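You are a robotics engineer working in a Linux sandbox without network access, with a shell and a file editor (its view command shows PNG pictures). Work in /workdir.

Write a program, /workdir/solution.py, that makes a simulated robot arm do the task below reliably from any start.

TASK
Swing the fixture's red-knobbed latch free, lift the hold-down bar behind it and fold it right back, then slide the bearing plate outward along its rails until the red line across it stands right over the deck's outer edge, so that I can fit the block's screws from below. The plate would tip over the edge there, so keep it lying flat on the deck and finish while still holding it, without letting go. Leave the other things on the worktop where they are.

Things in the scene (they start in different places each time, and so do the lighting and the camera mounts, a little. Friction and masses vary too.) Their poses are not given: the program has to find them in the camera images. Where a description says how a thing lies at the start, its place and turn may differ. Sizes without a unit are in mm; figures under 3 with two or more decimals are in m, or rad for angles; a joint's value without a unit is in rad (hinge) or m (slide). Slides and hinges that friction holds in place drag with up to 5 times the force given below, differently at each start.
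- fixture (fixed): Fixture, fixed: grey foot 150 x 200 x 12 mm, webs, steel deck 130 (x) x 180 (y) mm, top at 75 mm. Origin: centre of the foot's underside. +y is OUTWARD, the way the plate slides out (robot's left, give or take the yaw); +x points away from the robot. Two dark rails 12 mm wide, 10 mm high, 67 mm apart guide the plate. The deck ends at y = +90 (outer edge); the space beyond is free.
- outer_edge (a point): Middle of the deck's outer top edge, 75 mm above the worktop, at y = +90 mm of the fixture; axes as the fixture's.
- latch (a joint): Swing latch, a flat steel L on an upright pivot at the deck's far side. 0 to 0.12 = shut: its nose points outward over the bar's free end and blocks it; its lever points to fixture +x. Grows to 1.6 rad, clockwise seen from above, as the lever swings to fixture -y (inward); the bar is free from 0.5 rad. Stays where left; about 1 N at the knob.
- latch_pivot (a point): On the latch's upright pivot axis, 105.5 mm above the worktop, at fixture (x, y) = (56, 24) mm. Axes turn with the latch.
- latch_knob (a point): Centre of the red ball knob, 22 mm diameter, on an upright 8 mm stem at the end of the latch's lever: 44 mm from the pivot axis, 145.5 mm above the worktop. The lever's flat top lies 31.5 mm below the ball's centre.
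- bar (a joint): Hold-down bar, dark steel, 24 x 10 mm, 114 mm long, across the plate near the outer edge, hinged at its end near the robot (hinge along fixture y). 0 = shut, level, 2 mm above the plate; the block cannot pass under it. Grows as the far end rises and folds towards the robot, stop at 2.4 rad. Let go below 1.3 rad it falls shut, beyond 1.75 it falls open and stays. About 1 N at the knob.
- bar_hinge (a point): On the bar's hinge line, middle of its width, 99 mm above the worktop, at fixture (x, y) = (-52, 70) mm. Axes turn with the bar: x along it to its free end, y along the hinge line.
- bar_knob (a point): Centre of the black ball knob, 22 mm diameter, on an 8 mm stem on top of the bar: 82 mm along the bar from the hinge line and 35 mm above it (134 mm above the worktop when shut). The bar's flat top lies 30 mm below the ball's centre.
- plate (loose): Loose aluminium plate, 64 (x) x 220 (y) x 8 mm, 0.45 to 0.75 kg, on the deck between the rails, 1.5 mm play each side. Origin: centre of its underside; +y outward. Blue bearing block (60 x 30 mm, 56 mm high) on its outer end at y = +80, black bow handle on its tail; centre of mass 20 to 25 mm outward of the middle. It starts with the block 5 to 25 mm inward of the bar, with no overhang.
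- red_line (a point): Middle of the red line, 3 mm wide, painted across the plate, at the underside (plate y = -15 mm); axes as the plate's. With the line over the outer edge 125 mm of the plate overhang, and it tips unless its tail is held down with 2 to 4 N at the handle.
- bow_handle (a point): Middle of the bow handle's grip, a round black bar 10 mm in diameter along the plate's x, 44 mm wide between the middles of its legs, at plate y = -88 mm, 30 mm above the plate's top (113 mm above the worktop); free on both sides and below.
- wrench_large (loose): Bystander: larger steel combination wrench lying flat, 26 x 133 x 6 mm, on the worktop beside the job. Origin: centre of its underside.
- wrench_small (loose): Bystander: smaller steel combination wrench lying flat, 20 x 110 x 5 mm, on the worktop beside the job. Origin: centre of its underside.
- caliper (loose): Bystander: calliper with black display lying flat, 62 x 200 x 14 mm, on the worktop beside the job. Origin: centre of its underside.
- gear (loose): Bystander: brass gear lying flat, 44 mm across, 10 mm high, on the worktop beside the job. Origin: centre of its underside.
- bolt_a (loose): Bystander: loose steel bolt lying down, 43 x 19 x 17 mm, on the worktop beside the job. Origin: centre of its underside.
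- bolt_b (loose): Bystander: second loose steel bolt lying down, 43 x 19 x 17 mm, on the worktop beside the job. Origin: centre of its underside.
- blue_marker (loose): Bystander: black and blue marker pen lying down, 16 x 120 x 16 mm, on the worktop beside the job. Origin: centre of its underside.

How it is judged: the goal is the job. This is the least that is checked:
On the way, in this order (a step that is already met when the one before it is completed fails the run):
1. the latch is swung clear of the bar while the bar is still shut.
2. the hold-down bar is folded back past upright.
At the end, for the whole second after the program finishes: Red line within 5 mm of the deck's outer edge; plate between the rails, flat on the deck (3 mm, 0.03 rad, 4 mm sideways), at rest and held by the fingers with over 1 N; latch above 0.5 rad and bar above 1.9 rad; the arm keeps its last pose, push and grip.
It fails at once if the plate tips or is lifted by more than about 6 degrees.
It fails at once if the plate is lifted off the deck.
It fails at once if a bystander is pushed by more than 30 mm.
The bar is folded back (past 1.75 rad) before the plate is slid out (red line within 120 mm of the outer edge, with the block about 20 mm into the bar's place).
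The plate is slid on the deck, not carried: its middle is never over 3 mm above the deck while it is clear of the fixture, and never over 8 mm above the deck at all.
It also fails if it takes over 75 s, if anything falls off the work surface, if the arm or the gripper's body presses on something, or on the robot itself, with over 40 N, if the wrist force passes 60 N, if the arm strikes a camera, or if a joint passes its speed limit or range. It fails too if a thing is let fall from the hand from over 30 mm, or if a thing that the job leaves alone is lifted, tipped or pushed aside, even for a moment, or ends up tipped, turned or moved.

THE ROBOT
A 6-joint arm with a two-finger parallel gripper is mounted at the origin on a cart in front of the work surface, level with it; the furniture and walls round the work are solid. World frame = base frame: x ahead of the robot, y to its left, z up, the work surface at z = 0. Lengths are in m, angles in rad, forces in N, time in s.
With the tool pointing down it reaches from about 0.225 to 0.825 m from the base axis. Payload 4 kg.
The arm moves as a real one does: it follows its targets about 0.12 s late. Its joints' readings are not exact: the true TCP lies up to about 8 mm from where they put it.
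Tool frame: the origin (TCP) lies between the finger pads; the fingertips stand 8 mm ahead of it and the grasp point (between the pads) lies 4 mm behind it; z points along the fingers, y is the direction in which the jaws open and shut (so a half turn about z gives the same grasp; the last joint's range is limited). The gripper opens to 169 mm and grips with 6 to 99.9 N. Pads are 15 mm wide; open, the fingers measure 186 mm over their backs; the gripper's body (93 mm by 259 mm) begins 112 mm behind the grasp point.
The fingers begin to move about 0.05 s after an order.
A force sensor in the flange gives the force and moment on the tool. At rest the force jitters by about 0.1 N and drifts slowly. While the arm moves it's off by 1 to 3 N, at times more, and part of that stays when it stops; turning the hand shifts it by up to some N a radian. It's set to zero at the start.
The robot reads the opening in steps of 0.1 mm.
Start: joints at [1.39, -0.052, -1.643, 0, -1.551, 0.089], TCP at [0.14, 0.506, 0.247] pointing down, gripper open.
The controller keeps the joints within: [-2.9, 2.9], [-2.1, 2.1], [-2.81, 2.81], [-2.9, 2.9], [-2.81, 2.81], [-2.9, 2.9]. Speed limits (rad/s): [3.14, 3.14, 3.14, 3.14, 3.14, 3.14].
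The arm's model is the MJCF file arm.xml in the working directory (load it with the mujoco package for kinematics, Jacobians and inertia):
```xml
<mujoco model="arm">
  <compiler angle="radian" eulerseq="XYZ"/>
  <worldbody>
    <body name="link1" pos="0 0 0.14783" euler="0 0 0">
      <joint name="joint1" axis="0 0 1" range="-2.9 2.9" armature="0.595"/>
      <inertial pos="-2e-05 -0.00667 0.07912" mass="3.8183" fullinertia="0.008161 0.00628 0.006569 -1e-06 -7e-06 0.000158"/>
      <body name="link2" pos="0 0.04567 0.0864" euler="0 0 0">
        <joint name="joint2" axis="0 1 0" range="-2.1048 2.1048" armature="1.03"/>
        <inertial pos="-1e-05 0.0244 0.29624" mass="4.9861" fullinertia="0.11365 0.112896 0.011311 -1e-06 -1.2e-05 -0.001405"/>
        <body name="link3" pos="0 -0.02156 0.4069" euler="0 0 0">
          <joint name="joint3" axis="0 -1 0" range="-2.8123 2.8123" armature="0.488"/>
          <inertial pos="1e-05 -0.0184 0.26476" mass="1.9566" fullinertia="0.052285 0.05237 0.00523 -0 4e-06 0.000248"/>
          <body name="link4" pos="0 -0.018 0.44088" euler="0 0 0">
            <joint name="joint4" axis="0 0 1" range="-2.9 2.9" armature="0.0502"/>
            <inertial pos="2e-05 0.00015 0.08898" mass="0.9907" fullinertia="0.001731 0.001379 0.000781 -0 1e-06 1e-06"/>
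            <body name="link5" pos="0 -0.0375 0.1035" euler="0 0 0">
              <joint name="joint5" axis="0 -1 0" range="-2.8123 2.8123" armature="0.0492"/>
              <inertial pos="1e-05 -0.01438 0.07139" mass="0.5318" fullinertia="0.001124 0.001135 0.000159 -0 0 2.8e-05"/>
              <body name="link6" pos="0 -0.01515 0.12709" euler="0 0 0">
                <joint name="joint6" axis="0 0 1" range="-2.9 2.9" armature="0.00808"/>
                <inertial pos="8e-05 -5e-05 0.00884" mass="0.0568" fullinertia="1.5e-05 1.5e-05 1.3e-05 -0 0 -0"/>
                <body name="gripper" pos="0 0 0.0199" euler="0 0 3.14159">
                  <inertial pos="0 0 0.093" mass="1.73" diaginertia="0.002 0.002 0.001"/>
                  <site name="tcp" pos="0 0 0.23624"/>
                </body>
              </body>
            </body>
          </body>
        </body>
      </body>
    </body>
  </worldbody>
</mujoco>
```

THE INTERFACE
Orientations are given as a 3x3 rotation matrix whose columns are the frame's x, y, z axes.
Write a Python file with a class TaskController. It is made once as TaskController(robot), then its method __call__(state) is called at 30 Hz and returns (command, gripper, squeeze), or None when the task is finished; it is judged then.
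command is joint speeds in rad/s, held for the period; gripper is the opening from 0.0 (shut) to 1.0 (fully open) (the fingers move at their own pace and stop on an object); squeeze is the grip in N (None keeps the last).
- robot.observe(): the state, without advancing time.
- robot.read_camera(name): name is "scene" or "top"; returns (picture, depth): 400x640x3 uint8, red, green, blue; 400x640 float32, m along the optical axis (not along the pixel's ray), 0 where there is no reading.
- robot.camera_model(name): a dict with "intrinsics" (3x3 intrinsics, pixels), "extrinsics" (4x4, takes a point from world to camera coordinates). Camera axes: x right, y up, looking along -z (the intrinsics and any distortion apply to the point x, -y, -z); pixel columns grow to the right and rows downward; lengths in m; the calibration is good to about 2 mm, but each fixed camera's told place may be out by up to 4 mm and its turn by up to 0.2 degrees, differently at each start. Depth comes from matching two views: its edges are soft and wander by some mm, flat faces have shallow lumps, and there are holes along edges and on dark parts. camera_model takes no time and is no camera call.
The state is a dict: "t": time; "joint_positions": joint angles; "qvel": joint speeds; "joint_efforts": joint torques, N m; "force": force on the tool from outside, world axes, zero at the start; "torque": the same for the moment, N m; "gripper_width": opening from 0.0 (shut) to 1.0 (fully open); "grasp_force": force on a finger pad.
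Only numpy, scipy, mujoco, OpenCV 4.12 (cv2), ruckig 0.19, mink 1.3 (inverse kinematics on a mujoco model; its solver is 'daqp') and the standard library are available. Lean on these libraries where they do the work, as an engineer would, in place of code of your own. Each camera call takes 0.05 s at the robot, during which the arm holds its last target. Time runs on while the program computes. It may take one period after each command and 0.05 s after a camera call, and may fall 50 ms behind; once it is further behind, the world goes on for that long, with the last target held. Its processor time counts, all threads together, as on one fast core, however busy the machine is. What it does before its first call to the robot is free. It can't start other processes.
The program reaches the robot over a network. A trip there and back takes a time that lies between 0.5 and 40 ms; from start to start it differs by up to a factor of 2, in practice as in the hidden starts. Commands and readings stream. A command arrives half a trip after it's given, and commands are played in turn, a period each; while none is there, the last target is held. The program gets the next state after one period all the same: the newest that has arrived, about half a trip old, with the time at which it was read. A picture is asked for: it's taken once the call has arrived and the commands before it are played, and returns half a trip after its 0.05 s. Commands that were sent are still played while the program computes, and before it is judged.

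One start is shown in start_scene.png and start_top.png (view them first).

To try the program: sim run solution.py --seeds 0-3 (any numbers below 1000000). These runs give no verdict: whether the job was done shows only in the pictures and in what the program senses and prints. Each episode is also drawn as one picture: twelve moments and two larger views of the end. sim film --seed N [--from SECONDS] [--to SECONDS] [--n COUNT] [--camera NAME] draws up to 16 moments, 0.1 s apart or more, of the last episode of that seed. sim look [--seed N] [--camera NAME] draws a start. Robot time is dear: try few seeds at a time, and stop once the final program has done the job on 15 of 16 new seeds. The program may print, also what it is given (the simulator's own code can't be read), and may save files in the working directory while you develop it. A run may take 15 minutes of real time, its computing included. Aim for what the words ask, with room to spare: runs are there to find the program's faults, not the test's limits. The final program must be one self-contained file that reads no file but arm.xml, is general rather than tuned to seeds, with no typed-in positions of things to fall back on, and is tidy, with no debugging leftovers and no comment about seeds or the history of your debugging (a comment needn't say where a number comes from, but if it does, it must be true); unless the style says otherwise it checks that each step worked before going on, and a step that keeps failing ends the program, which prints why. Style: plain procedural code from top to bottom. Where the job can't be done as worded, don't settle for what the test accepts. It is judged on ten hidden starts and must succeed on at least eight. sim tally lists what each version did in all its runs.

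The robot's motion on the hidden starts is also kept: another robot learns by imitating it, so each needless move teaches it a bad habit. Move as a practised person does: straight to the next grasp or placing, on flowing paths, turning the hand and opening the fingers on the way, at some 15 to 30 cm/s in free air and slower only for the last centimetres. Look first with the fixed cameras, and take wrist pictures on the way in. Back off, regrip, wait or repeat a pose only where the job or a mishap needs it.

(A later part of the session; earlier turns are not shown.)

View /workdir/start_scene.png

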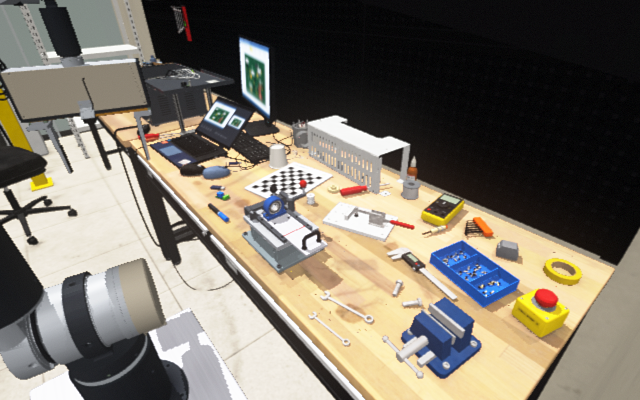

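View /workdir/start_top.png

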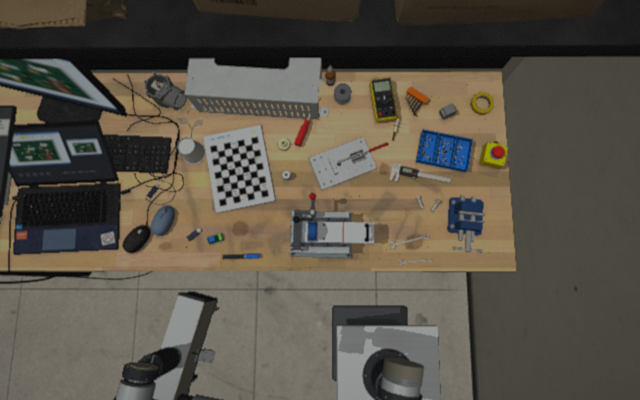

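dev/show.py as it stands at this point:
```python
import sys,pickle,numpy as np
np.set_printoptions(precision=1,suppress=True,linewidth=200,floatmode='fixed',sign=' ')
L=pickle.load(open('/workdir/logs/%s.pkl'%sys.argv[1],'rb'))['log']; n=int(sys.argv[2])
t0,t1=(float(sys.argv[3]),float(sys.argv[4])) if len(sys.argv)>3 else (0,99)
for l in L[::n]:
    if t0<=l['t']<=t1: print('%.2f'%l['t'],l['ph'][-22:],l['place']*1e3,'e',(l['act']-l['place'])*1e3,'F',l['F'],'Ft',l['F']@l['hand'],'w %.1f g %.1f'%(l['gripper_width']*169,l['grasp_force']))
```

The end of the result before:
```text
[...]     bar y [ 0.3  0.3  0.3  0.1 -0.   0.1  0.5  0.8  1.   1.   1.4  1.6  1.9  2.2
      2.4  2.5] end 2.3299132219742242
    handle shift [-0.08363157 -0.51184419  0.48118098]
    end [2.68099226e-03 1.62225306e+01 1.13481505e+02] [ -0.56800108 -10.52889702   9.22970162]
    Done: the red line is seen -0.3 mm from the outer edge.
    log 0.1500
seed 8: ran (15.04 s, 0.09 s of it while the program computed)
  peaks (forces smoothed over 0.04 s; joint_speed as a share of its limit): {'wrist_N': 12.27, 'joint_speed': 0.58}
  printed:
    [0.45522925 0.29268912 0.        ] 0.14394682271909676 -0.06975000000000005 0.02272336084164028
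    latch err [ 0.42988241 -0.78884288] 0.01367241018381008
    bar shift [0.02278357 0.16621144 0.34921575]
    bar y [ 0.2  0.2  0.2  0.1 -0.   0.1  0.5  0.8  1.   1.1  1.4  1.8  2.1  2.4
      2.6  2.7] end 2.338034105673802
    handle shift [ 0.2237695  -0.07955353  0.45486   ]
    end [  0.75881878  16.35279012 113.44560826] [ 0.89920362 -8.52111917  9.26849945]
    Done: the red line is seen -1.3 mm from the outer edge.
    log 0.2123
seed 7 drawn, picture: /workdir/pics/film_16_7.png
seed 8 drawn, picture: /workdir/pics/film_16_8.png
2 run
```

```bash
cd /workdir; python dev/show.py 0.1452 2 7.8 17 | cut -c1-170
```

View /workdir/pics/film_14_6.png

```text
7.80 h/carry_knob/step/send [ 531.4  206.5  145.4] e [-0.4  4.3  0.1] F [-3.8 -0.5  0.7] Ft [-1.0 -3.7 -0.7] w 20.5 g 30.0
7.87 h/carry_knob/step/send [ 530.8  203.7  145.4] e [-0.2  5.8  0.0] F [-5.0  0.3  1.6] Ft [-0.8 -4.9 -1.6] w 20.5 g 30.0
7.93 h/carry_knob/step/send [ 529.7  200.2  145.4] e [ 0.2  7.3 -0.0] F [-6.6  1.0  1.9] Ft [-1.0 -6.6 -1.9] w 20.5 g 30.0
8.00 h/carry_knob/step/send [ 528.1  196.4  145.4] e [ 0.9  8.6 -0.1] F [-7.8  1.0  2.1] Ft [-2.0 -7.7 -2.1] w 20.5 g 30.0
8.07 h/carry_knob/step/send [ 525.9  192.6  145.4] e [ 1.6  9.5 -0.1] F [-9.6  1.3  2.3] Ft [-3.3 -9.1 -2.3] w 20.5 g 30.0
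8.13 h/carry_knob/step/send [ 523.4  189.1  145.4] e [ 2.2  9.9 -0.1] F [-10.2   2.3   3.4] Ft [-3.7 -9.7 -3.4] w 20.5 g 30.0
8.20 h/carry_knob/step/send [ 520.5  185.7  145.4] e [ 2.7 10.0 -0.1] F [-10.0   2.9   3.2] Ft [-4.0 -9.6 -3.2] w 20.5 g 30.0
8.27 h/carry_knob/step/send [ 517.4  182.8  145.4] e [ 3.1  9.8 -0.1] F [-9.4  4.2  2.6] Ft [-3.6 -9.6 -2.6] w 20.5 g 30.0
8.33 h/carry_knob/step/send [ 514.3  180.4  145.4] e [ 3.2  9.4 -0.1] F [-9.6  5.0  3.2] Ft [ -4.0 -10.0  -3.2] w 20.5 g 30.0
8.40 h/carry_knob/step/send [ 511.4  178.6  145.4] e [ 2.8  8.7 -0.1] F [-8.2  6.4  1.9] Ft [ -2.9 -10.0  -1.9] w 20.5 g 30.0
8.47 h/carry_knob/step/send [ 509.0  177.5  145.4] e [ 2.0  7.9 -0.1] F [-8.2  6.7  1.3] Ft [ -3.3 -10.1  -1.3] w 20.5 g 30.0
8.53 h/carry_knob/step/send [ 507.2  176.8  145.4] e [ 1.0  7.1 -0.1] F [-8.2  7.1  1.6] Ft [ -3.4 -10.2  -1.6] w 20.5 g 30.0
8.60 h/carry_knob/step/send [ 506.0  176.6  145.4] e [-0.0  6.4 -0.1] F [-7.5  7.4  1.1] Ft [ -3.0 -10.1  -1.1] w 20.5 g 30.0
8.67 h/carry_knob/step/send [ 505.3  176.6  145.4] e [-1.2  5.6 -0.1] F [-7.0  7.3  0.9] Ft [-2.7 -9.7 -0.9] w 20.5 g 30.0
8.73 h/carry_knob/step/send [ 505.0  176.9  145.4] e [-2.0  5.0 -0.1] F [-6.7  7.6  1.3] Ft [-2.3 -9.9 -1.3] w 20.5 g 30.0
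8.80 p/wait_until/step/send [ 504.9  177.0  145.4] e [-2.6  4.6 -0.1] F [-6.9  8.0  0.6] Ft [ -2.3 -10.3  -0.6] w 20.5 g 30.0
8.87 p/wait_until/step/send [ 504.9  177.0  145.4] e [-2.9  4.5 -0.1] F [-6.9  7.5  1.1] Ft [-2.5 -9.9 -1.1] w 20.5 g 30.0
8.93 p/wait_until/step/send [ 504.9  177.0  145.4] e [-3.1  4.5 -0.1] F [-6.5  7.8  1.0] Ft [-2.0 -9.9 -1.0] w 20.5 g 30.0
9.00 o/wait_until/step/send [ 504.9  177.0  145.4] e [-3.1  4.4 -0.1] F [-6.6  8.2  0.9] Ft [ -1.9 -10.3  -0.9] w 20.5 g 30.0
9.07 o/wait_until/step/send [ 504.9  177.0  145.4] e [-0.8  3.1  0.1] F [ 3.3 -2.2 -1.2] Ft [ 1.9  3.5  1.2] w 26.1 g 0.2
9.13 d_bar/travel/step/send [ 504.9  177.0  145.6] e [ 1.4  1.0  0.3] F [ 3.0 -2.5 -0.5] Ft [ 1.5  3.6  0.5] w 39.7 g 0.0
9.20 d_bar/travel/step/send [ 504.9  177.0  146.5] e [ 2.3 -0.3 -0.6] F [ 3.5 -4.0 -0.6] Ft [ 1.2  5.2  0.6] w 46.0 g 0.0
9.27 d_bar/travel/step/send [ 504.8  177.1  148.9] e [ 1.9 -0.8 -3.0] F [ 3.3 -2.9 -0.6] Ft [ 1.6  4.1  0.6] w 47.5 g 0.0
9.33 d_bar/travel/step/send [ 504.7  177.6  153.2] e [ 1.6 -1.5 -7.0] F [ 3.5 -2.5 -0.6] Ft [ 1.9  3.8  0.6] w 47.8 g 0.0
9.40 d_bar/travel/step/send [ 504.1  178.9  159.2] e [  0.9  -3.3 -11.6] F [ 3.6 -2.6 -1.8] Ft [ 1.9  4.0  1.8] w 47.9 g 0.0
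9.47 d_bar/travel/step/send [ 502.9  181.6  166.4] e [  0.9  -6.2 -14.8] F [ 3.2 -2.9 -1.3] Ft [ 1.4  4.0  1.3] w 47.9 g 0.0
9.53 d_bar/travel/step/send [ 500.8  186.6  174.2] e [  2.4  -9.9 -16.6] F [ 3.3 -3.1 -0.1] Ft [ 1.4  4.3  0.1] w 47.9 g 0.0
9.60 d_bar/travel/step/send [ 497.4  194.2  181.5] e [  5.1 -14.3 -16.5] F [ 3.6 -3.3 -0.6] Ft [ 1.6  4.6  0.6] w 47.9 g 0.0
9.67 d_bar/travel/step/send [ 493.1  204.3  187.0] e [  7.8 -19.1 -14.3] F [ 4.2 -3.6 -0.4] Ft [ 1.8  5.2  0.4] w 47.9 g 0.0
9.73 d_bar/travel/step/send [ 488.0  216.0  190.0] e [ 10.1 -23.2  -9.9] F [ 2.6 -3.3 -0.0] Ft [ 0.6  4.1  0.0] w 47.9 g 0.0
9.80 d_bar/travel/step/send [ 482.7  228.2  190.0] e [ 11.4 -25.6  -4.1] F [ 4.0 -3.2  1.3] Ft [ 1.8  4.8 -1.3] w 47.9 g 0.0
9.87 d_bar/travel/step/send [ 477.6  240.0  187.0] e [ 11.8 -25.9   2.2] F [ 2.9 -2.3  0.4] Ft [ 1.3  3.5 -0.4] w 47.9 g 0.0
9.93 d_bar/travel/step/send [ 473.1  250.3  181.3] e [ 11.2 -24.2   8.6] F [ 2.8 -2.3  0.2] Ft [ 1.2  3.5 -0.2] w 47.9 g 0.0
10.00 d_bar/travel/step/send [ 469.5  258.7  173.4] e [  9.7 -20.6  16.1] F [ 2.9 -2.4  1.0] Ft [ 1.2  3.6 -1.0] w 47.9 g 0.0
10.07 d_bar/travel/step/send [ 466.9  264.6  164.3] e [  7.7 -14.4  21.6] F [ 0.8  1.0  2.2] Ft [ 1.2 -0.4 -2.2] w 47.9 g 0.0
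10.13 d_bar/travel/step/send [ 465.3  268.2  155.2] e [ 6.5 -9.0 23.3] F [ 2.9 -1.0  1.4] Ft [ 1.9  2.4 -1.4] w 47.9 g 0.0
10.20 d_bar/travel/step/send [ 464.5  270.1  147.1] e [ 4.3 -5.0 21.9] F [ 2.8 -1.8  0.3] Ft [ 1.4  3.0 -0.3] w 47.9 g 0.0
10.27 d_bar/travel/step/send [ 464.2  270.9  140.7] e [ 2.3 -2.3 18.4] F [ 2.8 -1.2 -0.3] Ft [ 1.7  2.6  0.3] w 47.9 g 0.0
10.33 d_bar/travel/step/send [ 464.1  271.1  136.5] e [ 1.0 -0.8 13.8] F [ 2.9 -1.8 -0.8] Ft [ 1.4  3.1  0.8] w 47.9 g 0.0
10.40 d_bar/travel/step/send [ 464.0  271.2  134.6] e [ 0.3 -0.2  8.7] F [ 2.3 -1.8 -0.7] Ft [ 0.9  2.7  0.7] w 47.9 g 0.0
10.47 d_bar/travel/step/send [ 464.0  271.2  134.0] e [ 0.1 -0.1  4.4] F [ 3.0 -1.5 -0.8] Ft [ 1.7  2.9  0.8] w 47.9 g 0.0
10.53 old/close_on/step/send [ 464.0  271.2  134.0] e [ 0.0 -0.1  1.8] F [ 3.3 -1.8 -0.6] Ft [ 1.8  3.3  0.6] w 47.9 g 0.0
10.60 old/close_on/step/send [ 464.0  271.2  134.0] e [ 0.1 -0.1  0.8] F [ 0.6 -0.5  0.4] Ft [ 0.2  0.7 -0.4] w 47.1 g 0.0
10.67 old/close_on/step/send [ 464.0  271.2  134.0] e [ 0.2 -0.0  0.5] F [ 0.1 -0.2  0.2] Ft [ 0.0  0.2 -0.2] w 40.4 g 0.0
10.73 old/close_on/step/send [ 464.0  271.2  134.0] e [ 0.2 -0.0  0.4] F [ 0.0 -0.4 -0.1] Ft [-0.2  0.3  0.1] w 31.8 g 0.0
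10.80 old/close_on/step/send [ 464.1  271.1  134.1] e [ 0.2 -0.1  0.3] F [-0.2  0.0 -0.7] Ft [-0.1 -0.1  0.7] w 22.6 g 3.8
10.87 old/close_on/step/send [ 464.5  270.7  134.3] e [ 0.3 -0.4  0.1] F [-0.4  2.1  0.6] Ft [ 0.8 -2.0 -0.6] w 21.1 g 8.0
10.93 old/close_on/step/send [ 464.6  270.5  134.3] e [ 0.2 -0.2  0.1] F [-0.0  0.3  0.5] Ft [ 0.2 -0.2 -0.5] w 20.5 g 30.0
11.00 r/carry_knob/step/send [ 464.6  270.5  134.4] e [ 0.2 -0.2 -0.0] F [ 0.4 -0.2  0.7] Ft [ 0.3  0.4 -0.7] w 20.5 g 30.0
11.07 r/carry_knob/step/send [ 464.4  270.5  134.9] e [ 0.4 -0.2 -0.5] F [ 0.4  0.0  0.8] Ft [ 0.4  0.2 -0.8] w 20.5 g 30.0
11.13 r/carry_knob/step/send [ 463.7  270.6  136.3] e [ 1.0 -0.2 -1.9] F [ 0.2 -0.1  0.9] Ft [ 0.1  0.2 -0.9] w 20.5 g 30.0
11.20 r/carry_knob/step/send [ 462.6  270.6  138.7] e [ 2.2 -0.2 -4.3] F [ 1.6  0.2  0.3] Ft [ 1.4  0.6 -0.3] w 20.5 g 30.0
11.27 r/carry_knob/step/send [ 461.0  270.6  141.8] e [ 3.6 -0.4 -7.1] F [ 3.4  1.7 -2.2] Ft [ 3.8  0.2  2.2] w 20.5 g 30.0
11.33 r/carry_knob/step/send [ 459.0  270.7  145.3] e [ 4.8 -0.5 -8.9] F [ 5.8  2.9 -3.0] Ft [ 6.5  0.0  3.0] w 20.5 g 30.0
11.40 r/carry_knob/step/send [ 456.7  270.8  148.9] e [  5.5  -0.6 -10.0] F [ 5.9  2.5 -3.1] Ft [ 6.4 -0.2  3.1] w 20.5 g 30.0
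11.47 r/carry_knob/step/send [ 454.1  270.8  152.6] e [  6.1  -0.7 -10.4] F [ 4.4  1.8 -1.8] Ft [ 4.7 -0.6  1.8] w 20.5 g 30.0
11.53 r/carry_knob/step/send [ 451.1  270.9  156.4] e [  6.5  -0.7 -10.7] F [ 4.1  2.2 -1.8] Ft [ 4.4 -1.6  1.8] w 20.5 g 30.0
11.60 p/wait_until/step/send [ 451.1  270.9  156.4] e [ 2.4 -1.3 -6.8] F [ 0.4 -1.2 -0.5] Ft [ 0.3  1.3  0.5] w 25.3 g 0.0
11.67 p/wait_until/step/send [ 451.1  270.9  156.4] e [-0.8 -1.3 -3.7] F [ 1.7 -1.8  0.8] Ft [ 1.4  2.0 -0.8] w 28.9 g 0.0
11.73 p/wait_until/step/send [ 451.1  270.9  156.4] e [-1.8 -0.7 -2.4] F [ 1.3 -1.3 -0.6] Ft [ 1.1  1.4  0.6] w 29.8 g 0.0
11.80 d_bar/travel/step/send [ 451.1  270.9  156.6] e [-1.9 -0.7 -2.1] F [ 1.3 -1.7 -0.4] Ft [ 1.1  1.9  0.4] w 29.9 g 0.0
11.87 d_bar/travel/step/send [ 451.1  270.9  158.0] e [-1.7 -0.6 -3.2] F [ 1.1 -1.8 -1.2] Ft [ 0.8  1.9  1.2] w 35.5 g 0.0
11.93 d_bar/travel/step/send [ 451.2  270.9  161.6] e [-1.4 -0.3 -6.6] F [ 0.9 -2.1 -1.2] Ft [ 0.6  2.2  1.2] w 44.8 g 0.0
12.00 d_bar/travel/step/send [ 451.3  270.9  168.2] e [ -1.1  -0.1 -11.5] F [ 0.3 -1.8 -1.6] Ft [ 0.1  1.8  1.6] w 47.2 g 0.0
12.07 d_bar/travel/step/send [ 451.8  270.9  177.6] e [ -1.5   0.1 -17.1] F [ 0.0 -2.0 -1.7] Ft [-0.3  1.9  1.7] w 47.8 g 0.0
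12.13 d_bar/travel/step/send [ 453.1  271.0  188.8] e [ -2.6   0.1 -21.6] F [ 1.1 -1.7 -1.8] Ft [ 0.7  1.9  1.8] w 47.9 g 0.0
12.20 d_bar/travel/step/send [ 455.0  271.0  195.2] e [ -3.8   0.1 -18.7] F [ 0.7 -1.4 -0.7] Ft [ 0.3  1.6  0.7] w 47.9 g 0.0
12.27 d_bar/travel/step/send [ 456.8  271.0  196.4] e [ -4.4  -0.0 -10.2] F [ 0.2 -1.4  0.8] Ft [-0.3  1.4 -0.8] w 47.9 g 0.0
12.33 d_bar/travel/step/send [ 458.8  271.1  193.6] e [-4.7 -0.0 -0.4] F [ 1.4 -1.0  0.5] Ft [ 0.8  1.5 -0.5] w 47.9 g 0.0
12.40 d_bar/travel/step/send [ 461.3  271.1  182.8] e [-5.3  0.1 13.7] F [-0.1 -0.6  1.9] Ft [-0.4  0.4 -1.9] w 47.9 g 0.0
12.47 d_bar/travel/step/send [ 463.0  271.2  167.8] e [-5.1 -0.0 26.7] F [-1.5 -1.3  1.7] Ft [-2.0  0.3 -1.7] w 47.9 g 0.0
12.53 d_bar/travel/step/send [ 463.7  271.2  155.3] e [-2.3  0.9 31.9] F [ 0.2 -0.3  2.4] Ft [ 0.0  0.4 -2.4] w 47.9 g 0.0
12.60 d_bar/travel/step/send [ 463.9  271.2  145.8] e [  0.0   1.6  29.3] F [ 1.2 -0.7 -0.1] Ft [ 0.7  1.3  0.1] w 47.9 g 0.0
12.67 d_bar/travel/step/send [ 464.0  271.2  139.2] e [  0.7   1.1  23.8] F [-0.2 -0.5 -1.0] Ft [-0.5  0.3  1.0] w 47.9 g 0.0
12.73 d_bar/travel/step/send [ 464.0  271.2  135.6] e [  1.1   0.5  17.1] F [-0.3 -0.1 -1.0] Ft [-0.3 -0.0  1.0] w 47.9 g 0.0
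12.80 d_bar/travel/step/send [ 464.0  271.2  134.2] e [ 1.3 -0.2 10.5] F [-0.5  0.2 -1.3] Ft [-0.3 -0.4  1.3] w 47.9 g 0.0
12.87 d_bar/travel/step/send [ 464.0  271.2  134.0] e [ 1.1 -0.5  5.6] F [-0.6  0.6 -1.2] Ft [-0.1 -0.8  1.2] w 47.9 g 0.0
12.93 p/wait_until/step/send [ 464.0  271.2  134.0] e [ 0.8 -0.5  2.9] F [ 0.4  0.3 -0.6] Ft [ 0.5  0.0  0.6] w 47.9 g 0.0
13.00 old/close_on/step/send [ 464.0  271.2  134.0] e [ 0.8 -0.5  1.8] F [ 0.0  0.0  0.1] Ft [ 0.1 -0.0 -0.1] w 47.9 g 0.0
13.07 old/close_on/step/send [ 464.0  271.2  134.0] e [ 0.8 -0.5  1.3] F [ 0.4 -0.7  0.0] Ft [-0.1  0.8 -0.0] w 44.3 g 0.0
13.13 old/close_on/step/send [ 464.0  271.2  134.0] e [ 0.7 -0.5  1.0] F [ 0.2  0.5  0.1] Ft [ 0.4 -0.3 -0.1] w 36.3 g 0.0
13.20 old/close_on/step/send [ 464.0  271.2  134.0] e [ 0.7 -0.6  0.8] F [-0.2  0.1 -0.2] Ft [-0.1 -0.2  0.2] w 27.3 g 0.0
13.27 old/close_on/step/send [ 464.3  270.9  134.2] e [ 0.5 -0.6  0.4] F [ 0.1 -0.7  1.0] Ft [-0.3  0.6 -1.0] w 21.1 g 8.0
13.33 old/close_on/step/send [ 464.5  270.7  134.4] e [ 0.3 -0.3  0.2] F [ 0.9 -1.6  1.0] Ft [-0.2  1.8 -1.0] w 20.5 g 30.0
13.40 r/carry_knob/step/send [ 464.6  270.6  134.5] e [ 0.2 -0.2  0.1] F [ 0.8 -1.4  1.5] Ft [-0.1  1.6 -1.5] w 20.5 g 30.0
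13.47 r/carry_knob/step/send [ 464.5  270.6  134.7] e [ 0.3 -0.2 -0.1] F [ 0.7 -1.3  2.3] Ft [-0.1  1.5 -2.3] w 20.5 g 30.0
13.53 r/carry_knob/step/send [ 464.1  270.6  135.6] e [ 0.7 -0.2 -1.0] F [ 1.0 -1.1  2.2] Ft [ 0.3  1.5 -2.2] w 20.5 g 30.0
13.60 r/carry_knob/step/send [ 463.2  270.6  137.5] e [ 1.6 -0.2 -2.9] F [ 1.0 -1.6  2.2] Ft [-0.0  1.8 -2.2] w 20.5 g 30.0
13.67 r/carry_knob/step/send [ 461.8  270.7  140.4] e [ 2.9 -0.3 -5.7] F [ 3.6 -1.1  0.2] Ft [ 2.5  2.8 -0.2] w 20.5 g 30.0
13.73 r/carry_knob/step/send [ 460.0  270.7  143.7] e [ 4.3 -0.4 -8.1] F [ 5.7  0.4 -2.0] Ft [ 5.2  2.4  2.0] w 20.5 g 30.0
13.80 r/carry_knob/step/send [ 457.9  270.8  147.3] e [ 5.2 -0.5 -9.5] F [ 5.7  0.6 -1.7] Ft [ 5.5  1.7  1.7] w 20.5 g 30.0
13.87 r/carry_knob/step/send [ 455.4  270.9  150.9] e [  5.9  -0.6 -10.3] F [ 6.1  0.2 -1.9] Ft [ 5.9  1.6  1.9] w 20.5 g 30.0
13.93 r/carry_knob/step/send [ 452.7  271.0  154.6] e [  6.4  -0.7 -10.6] F [ 5.2 -0.1 -2.1] Ft [ 5.1  1.0  2.1] w 20.5 g 30.0
14.00 r/carry_knob/step/send [ 449.4  271.0  158.6] e [  6.9  -0.7 -10.9] F [ 3.8 -0.9 -2.2] Ft [ 3.8  1.1  2.2] w 20.5 g 30.0
14.07 r/carry_knob/step/send [ 445.0  271.2  163.2] e [  8.1  -0.6 -11.6] F [ 2.1 -0.1 -2.8] Ft [ 2.1  0.1  2.8] w 20.5 g 30.0
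14.13 r/carry_knob/step/send [ 438.5  271.4  168.9] e [ 10.9  -0.4 -12.9] F [ 0.4 -1.1 -3.1] Ft [ 0.4  1.1  3.1] w 20.5 g 30.0
14.20 r/carry_knob/step/send [ 430.1  271.6  174.9] e [ 14.9  -0.2 -14.0] F [ 2.0 -1.2 -2.9] Ft [ 2.0  1.1  2.9] w 20.5 g 30.0
14.27 r/carry_knob/step/send [ 420.8  271.9  180.0] e [ 18.3  -0.1 -13.4] F [ 2.3 -2.4 -3.0] Ft [ 2.4  2.3  3.0] w 20.5 g 30.0
14.33 r/carry_knob/step/send [ 411.0  272.2  184.0] e [ 20.5  -0.0 -11.5] F [ 2.3 -1.9 -2.5] Ft [ 2.3  1.9  2.5] w 20.5 g 30.0
14.40 r/carry_knob/step/send [ 400.8  272.5  186.8] e [22.0  0.0 -8.9] F [ 1.7 -2.2 -2.0] Ft [ 1.7  2.1  2.0] w 20.5 g 30.0
14.47 r/carry_knob/step/send [ 390.3  272.8  188.3] e [23.0  0.1 -6.0] F [ 2.8 -2.3 -1.4] Ft [ 2.9  2.2  1.4] w 20.5 g 30.0
14.53 r/carry_knob/step/send [ 379.6  273.1  188.6] e [23.7  0.3 -3.0] F [ 3.0 -3.1  0.2] Ft [ 3.1  3.0 -0.1] w 20.5 g 30.0
14.60 r/carry_knob/step/send [ 369.1  273.4  187.6] e [ 24.0   0.4   0.0] F [ 4.2 -0.8  1.5] Ft [ 4.3  0.7 -1.2] w 20.5 g 30.0
14.67 r/carry_knob/step/send [ 358.7  273.7  185.4] e [ 23.5   0.5   3.2] F [ 3.7 -1.1  2.4] Ft [ 3.9  1.0 -2.1] w 20.4 g 30.0
14.73 r/carry_knob/step/send [ 348.7  274.0  181.9] e [ 22.9   0.7   6.2] F [ 3.0 -0.2  3.7] Ft [ 3.5  0.1 -3.2] w 20.4 g 29.9
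14.80 r/carry_knob/step/send [ 339.1  274.3  177.3] e [ 21.8   0.9   9.2] F [ 2.1  0.4  3.8] Ft [ 2.8 -0.4 -3.3] w 20.3 g 29.9
14.87 r/carry_knob/step/send [ 330.2  274.5  171.6] e [ 20.3   1.1  12.0] F [ 1.6 -0.1  4.4] Ft [ 2.6  0.0 -3.8] w 20.2 g 29.9
14.93 r/carry_knob/step/send [ 322.0  274.8  164.8] e [ 18.0   1.4  14.3] F [ 1.2 -1.2  3.9] Ft [ 2.3  1.1 -3.4] w 19.9 g 29.8
15.00 r/carry_knob/step/send [ 315.0  275.0  157.6] e [ 15.2   1.7  16.0] F [-1.8 -0.3  6.8] Ft [ 0.5  0.4 -7.0] w 19.7 g 29.8
15.07 r/carry_knob/step/send [ 309.5  275.1  150.5] e [ 12.1   2.0  16.9] F [-3.3  0.5  8.8] Ft [-0.1 -0.4 -9.4] w 19.1 g 29.6
15.13 p/wait_until/step/send [ 309.5  275.1  150.5] e [ 4.1  2.3  9.9] F [-6.7  2.1  8.7] Ft [ -3.4  -1.9 -10.5] w 18.1 g 29.1
15.20 p/wait_until/step/send [ 309.5  275.1  150.5] e [-1.7  2.6  3.9] F [-8.4  1.9  7.0] Ft [-5.5 -1.7 -9.5] w 16.4 g 27.6
15.27 p/wait_until/step/send [ 309.5  275.1  150.5] e [-3.6  2.7  1.6] F [-8.6  1.4  8.2] Ft [ -5.3  -1.1 -10.7] w 15.5 g 26.7
15.33 p/wait_until/step/send [ 309.5  275.1  150.5] e [-4.1  2.8  1.1] F [-8.7  0.8  9.2] Ft [ -5.0  -0.5 -11.6] w 15.2 g 26.5
15.40 o/wait_until/step/send [ 309.5  275.1  150.5] e [-4.2  2.8  0.9] F [-8.3  1.3  9.5] Ft [ -4.6  -1.0 -11.8] w 15.1 g 26.5
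15.47 o/wait_until/step/send [ 309.5  275.1  150.5] e [-3.4  1.4  0.5] F [ 1.2 -0.6  0.5] Ft [ 1.3  0.6 -0.1] w 20.7 g 0.1
15.53  [ 309.5  275.1  150.5] e [-2.6  0.1  0.1] F [ 0.0 -3.0  1.8] Ft [ 0.7  2.9 -1.7] w 34.5 g 0.0
```

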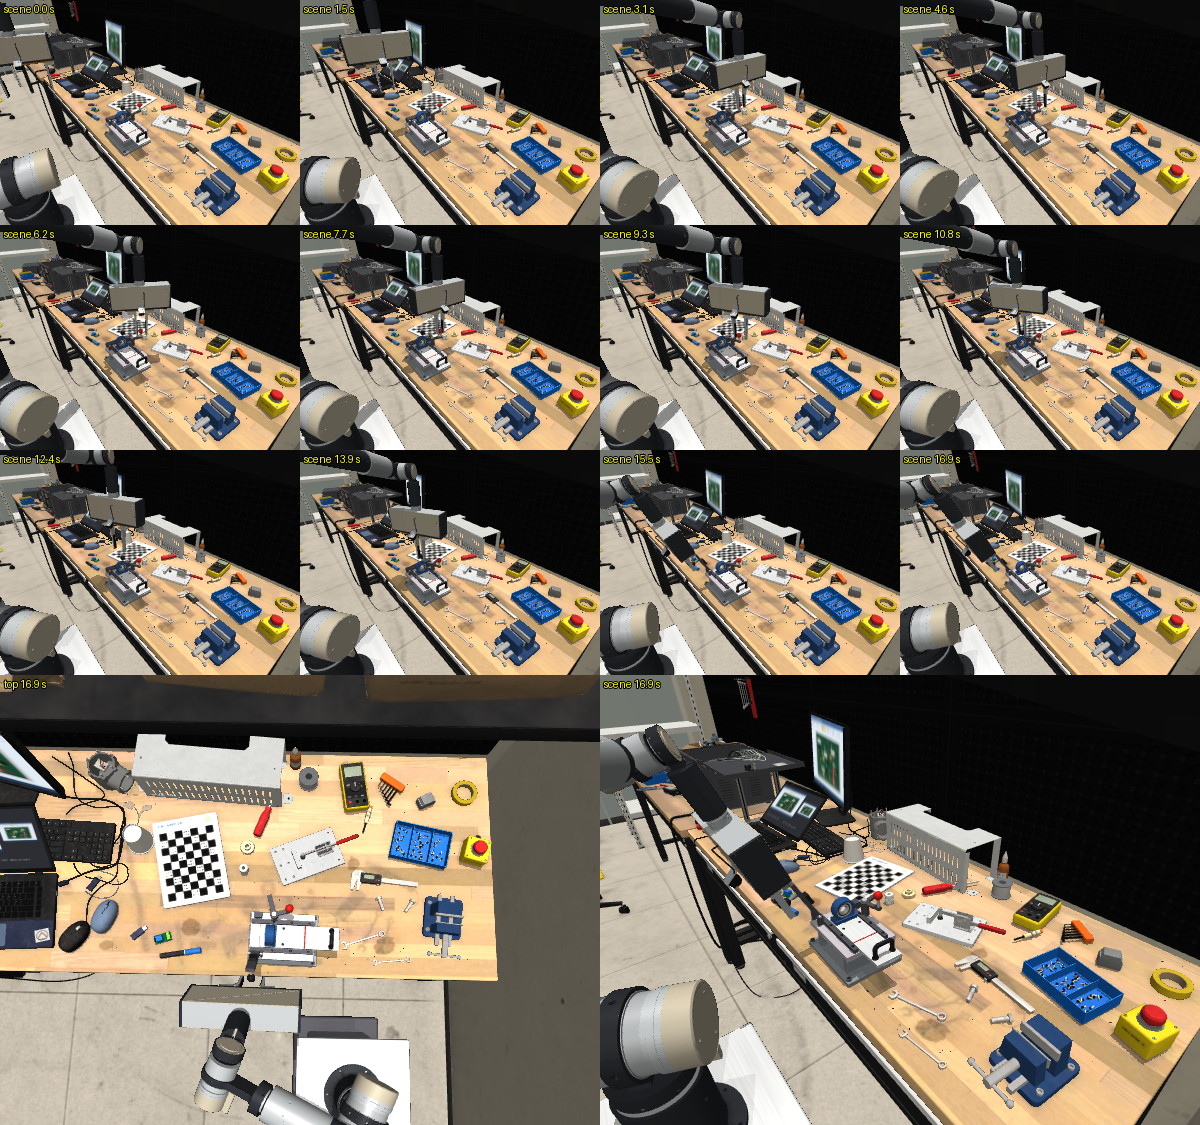

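```bash
cd /workdir; python - <<'E'
import pickle,glob
for f in sorted(glob.glob('logs/*.pkl')):
    L=[l for l in pickle.load(open(f,'rb'))['log'] if 'fold_bar/carry' in l['ph']]
    print(f,[round(l['gripper_width']*169,1) for l in L[::6]+L[-1:]])
E
cat solution.py dev/wrap.txt > dev/exp.py; cat >> dev/exp.py <<'E'

def fold_bar(arm, fixture):
    def pose_at(angle):
        heading = BAR_HEADING + (np.pi / 2 - BAR_HEADING) * ramp(angle, 0.03, 0.42)
        knob = BAR_HINGE + turn(Y, -angle) @ BAR_KNOB + off
        return (to_world(fixture, knob), hand_axes(fixture, heading, BAR_LEAN * ramp(angle, 1.0, BAR_OPEN)))
    first = True
    for off in np.array([(0,0,0),(-2,0,0),(-2,0,-4),(0,0,3),(3,0,0),(6,0,-3),(-4,0,-4),(0,0,6),(2,0,-7)]) * 1e-3:
        knob, hand = pose_at(0.0)
        yield from travel(arm, [arm.place - 0.06 * arm.hand[:, 2], knob + 0.075 * Z] if first else [], knob, hand, KNOB_OPENING)
        first = False
        if not (yield from close_on(arm, BALL, KNOB_GRIP)):
            print(off, 'miss'); yield from let_go(arm, KNOB_OPENING); continue
        shift = arm.place - knob; out = []; w0 = arm.width
        for i, a in enumerate(schedule(pose_at, 0, BAR_OPEN, .16)):
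            p, h = pose_at(a); shift = shift + give_way(arm, arm.actual_hand[:, 1])
            yield from step(arm, p + shift, h)
            if i % 8 == 7: out.append('%.1f:%.1f(%.0f,%.0f)' % (a, arm.width * 1e3, *(arm.force @ turn(Z, fixture.yaw))[[0, 2]]))
            if arm.width < 0.0199: break
        yield from catch_up(arm)
        print(off * 1e3, '%.1f' % (w0 * 1e3), *out, 'end %.2f %.1f' % (a, arm.width * 1e3))
        for b in schedule(pose_at, a, 0.0, .2):
            p, h = pose_at(b); shift = shift + give_way(arm, arm.actual_hand[:, 1])
            yield from step(arm, p + shift, h)
        yield from catch_up(arm)
        yield from let_go(arm, KNOB_OPENING)
    # finger height: touch the deck-borne plate with shut fingers
    p = to_world(fixture, [0, -0.04, PLATE_TOP_Z + 0.012 + 0.010])
    yield from travel(arm, [arm.place + .08 * Z, p + .12 * Z], p, hand_axes(fixture, np.pi / 2), 0.0, .5)
    yield from wait_until(arm, lambda: False, .2); f0 = arm.force[2]
    while arm.force[2] - f0 < 3: yield from step(arm, arm.place - Z * 0.00025, arm.hand)
    print('touch z error (reading - true)', (arm.actual_place[2] - PLATE_TOP_Z - 0.012) * 1e3)
    raise StepFailed('experiment over')
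E
sim run dev/exp.py --seeds 6
```

```text
logs/0.1452.pkl [20.5, 20.5, 20.5, 21.5, 20.5, 20.5, 20.5, 20.5, 20.5, 20.5, 20.5, 20.3, 19.7, 16.4, 15.2]
logs/0.1500.pkl [20.5, 20.5, 20.5, 20.5, 20.5, 20.5, 20.5, 20.5, 20.5, 20.5, 20.5, 20.5]
logs/0.1685.pkl [20.5, 20.5, 20.5, 20.5, 20.5, 20.5, 20.5, 20.5, 20.5, 20.5, 20.5, 20.5]
logs/0.1728.pkl [20.5, 20.5, 20.5, 20.5, 20.5, 20.5, 20.5, 20.5, 20.5, 20.5, 20.5, 20.5]
logs/0.1730.pkl [20.5, 20.5, 20.5, 20.5, 20.5, 20.5, 20.5, 20.5, 20.5, 20.5, 20.5, 20.5]
logs/0.1747.pkl [20.5, 20.5, 20.5, 20.5, 20.5, 20.5, 20.5, 20.5, 20.4, 20.4, 20.4, 20.4]
logs/0.1762.pkl [20.5, 20.5, 20.5, 20.5, 20.5, 20.5, 20.5, 20.5, 20.5, 20.5, 20.5, 20.5, 20.5]
logs/0.1821.pkl [20.5, 20.5, 20.5, 20.5, 20.5, 20.5, 20.5, 20.5, 20.5, 20.5, 20.5, 20.5]
logs/0.2123.pkl [20.5, 20.5, 20.5, 20.5, 20.5, 20.5, 20.5, 20.5, 20.5, 20.5, 20.5, 20.5]
seed 6: ran (16.22 s, 0.09 s of it while the program computed)
  peaks (forces smoothed over 0.04 s; joint_speed as a share of its limit): {'wrist_N': 46.34, 'joint_speed': 0.58}
  printed:
    [0.43421414 0.20265311 0.        ] -0.029242396132098 -0.06350000000000006 0.022468128585824695
    latch err [-1.26482315 -1.51521039] 0.022391534351299487
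    [0. 0. 0.] 20.5 0.1:20.5(2,-1) 0.2:20.5(4,-2) 0.5:20.5(1,-5) 1.0:20.5(2,-1) 1.5:20.5(3,3) 2.0:20.5(-2,8) 2.3:20.4(-7,6) end 2.35 20.5
    [-2.  0.  0.] 20.5 0.1:20.5(5,-1) 0.2:20.5(5,-2) 0.5:20.5(1,-5) 1.0:20.5(2,-4) 1.5:20.4(2,-1) 2.0:19.9(1,3) end 2.03 18.8
    Stopped: the hand met a force of 42 N
    log 0.1452
seed 6 drawn, picture: /workdir/pics/film_17_6.png
1 run
```

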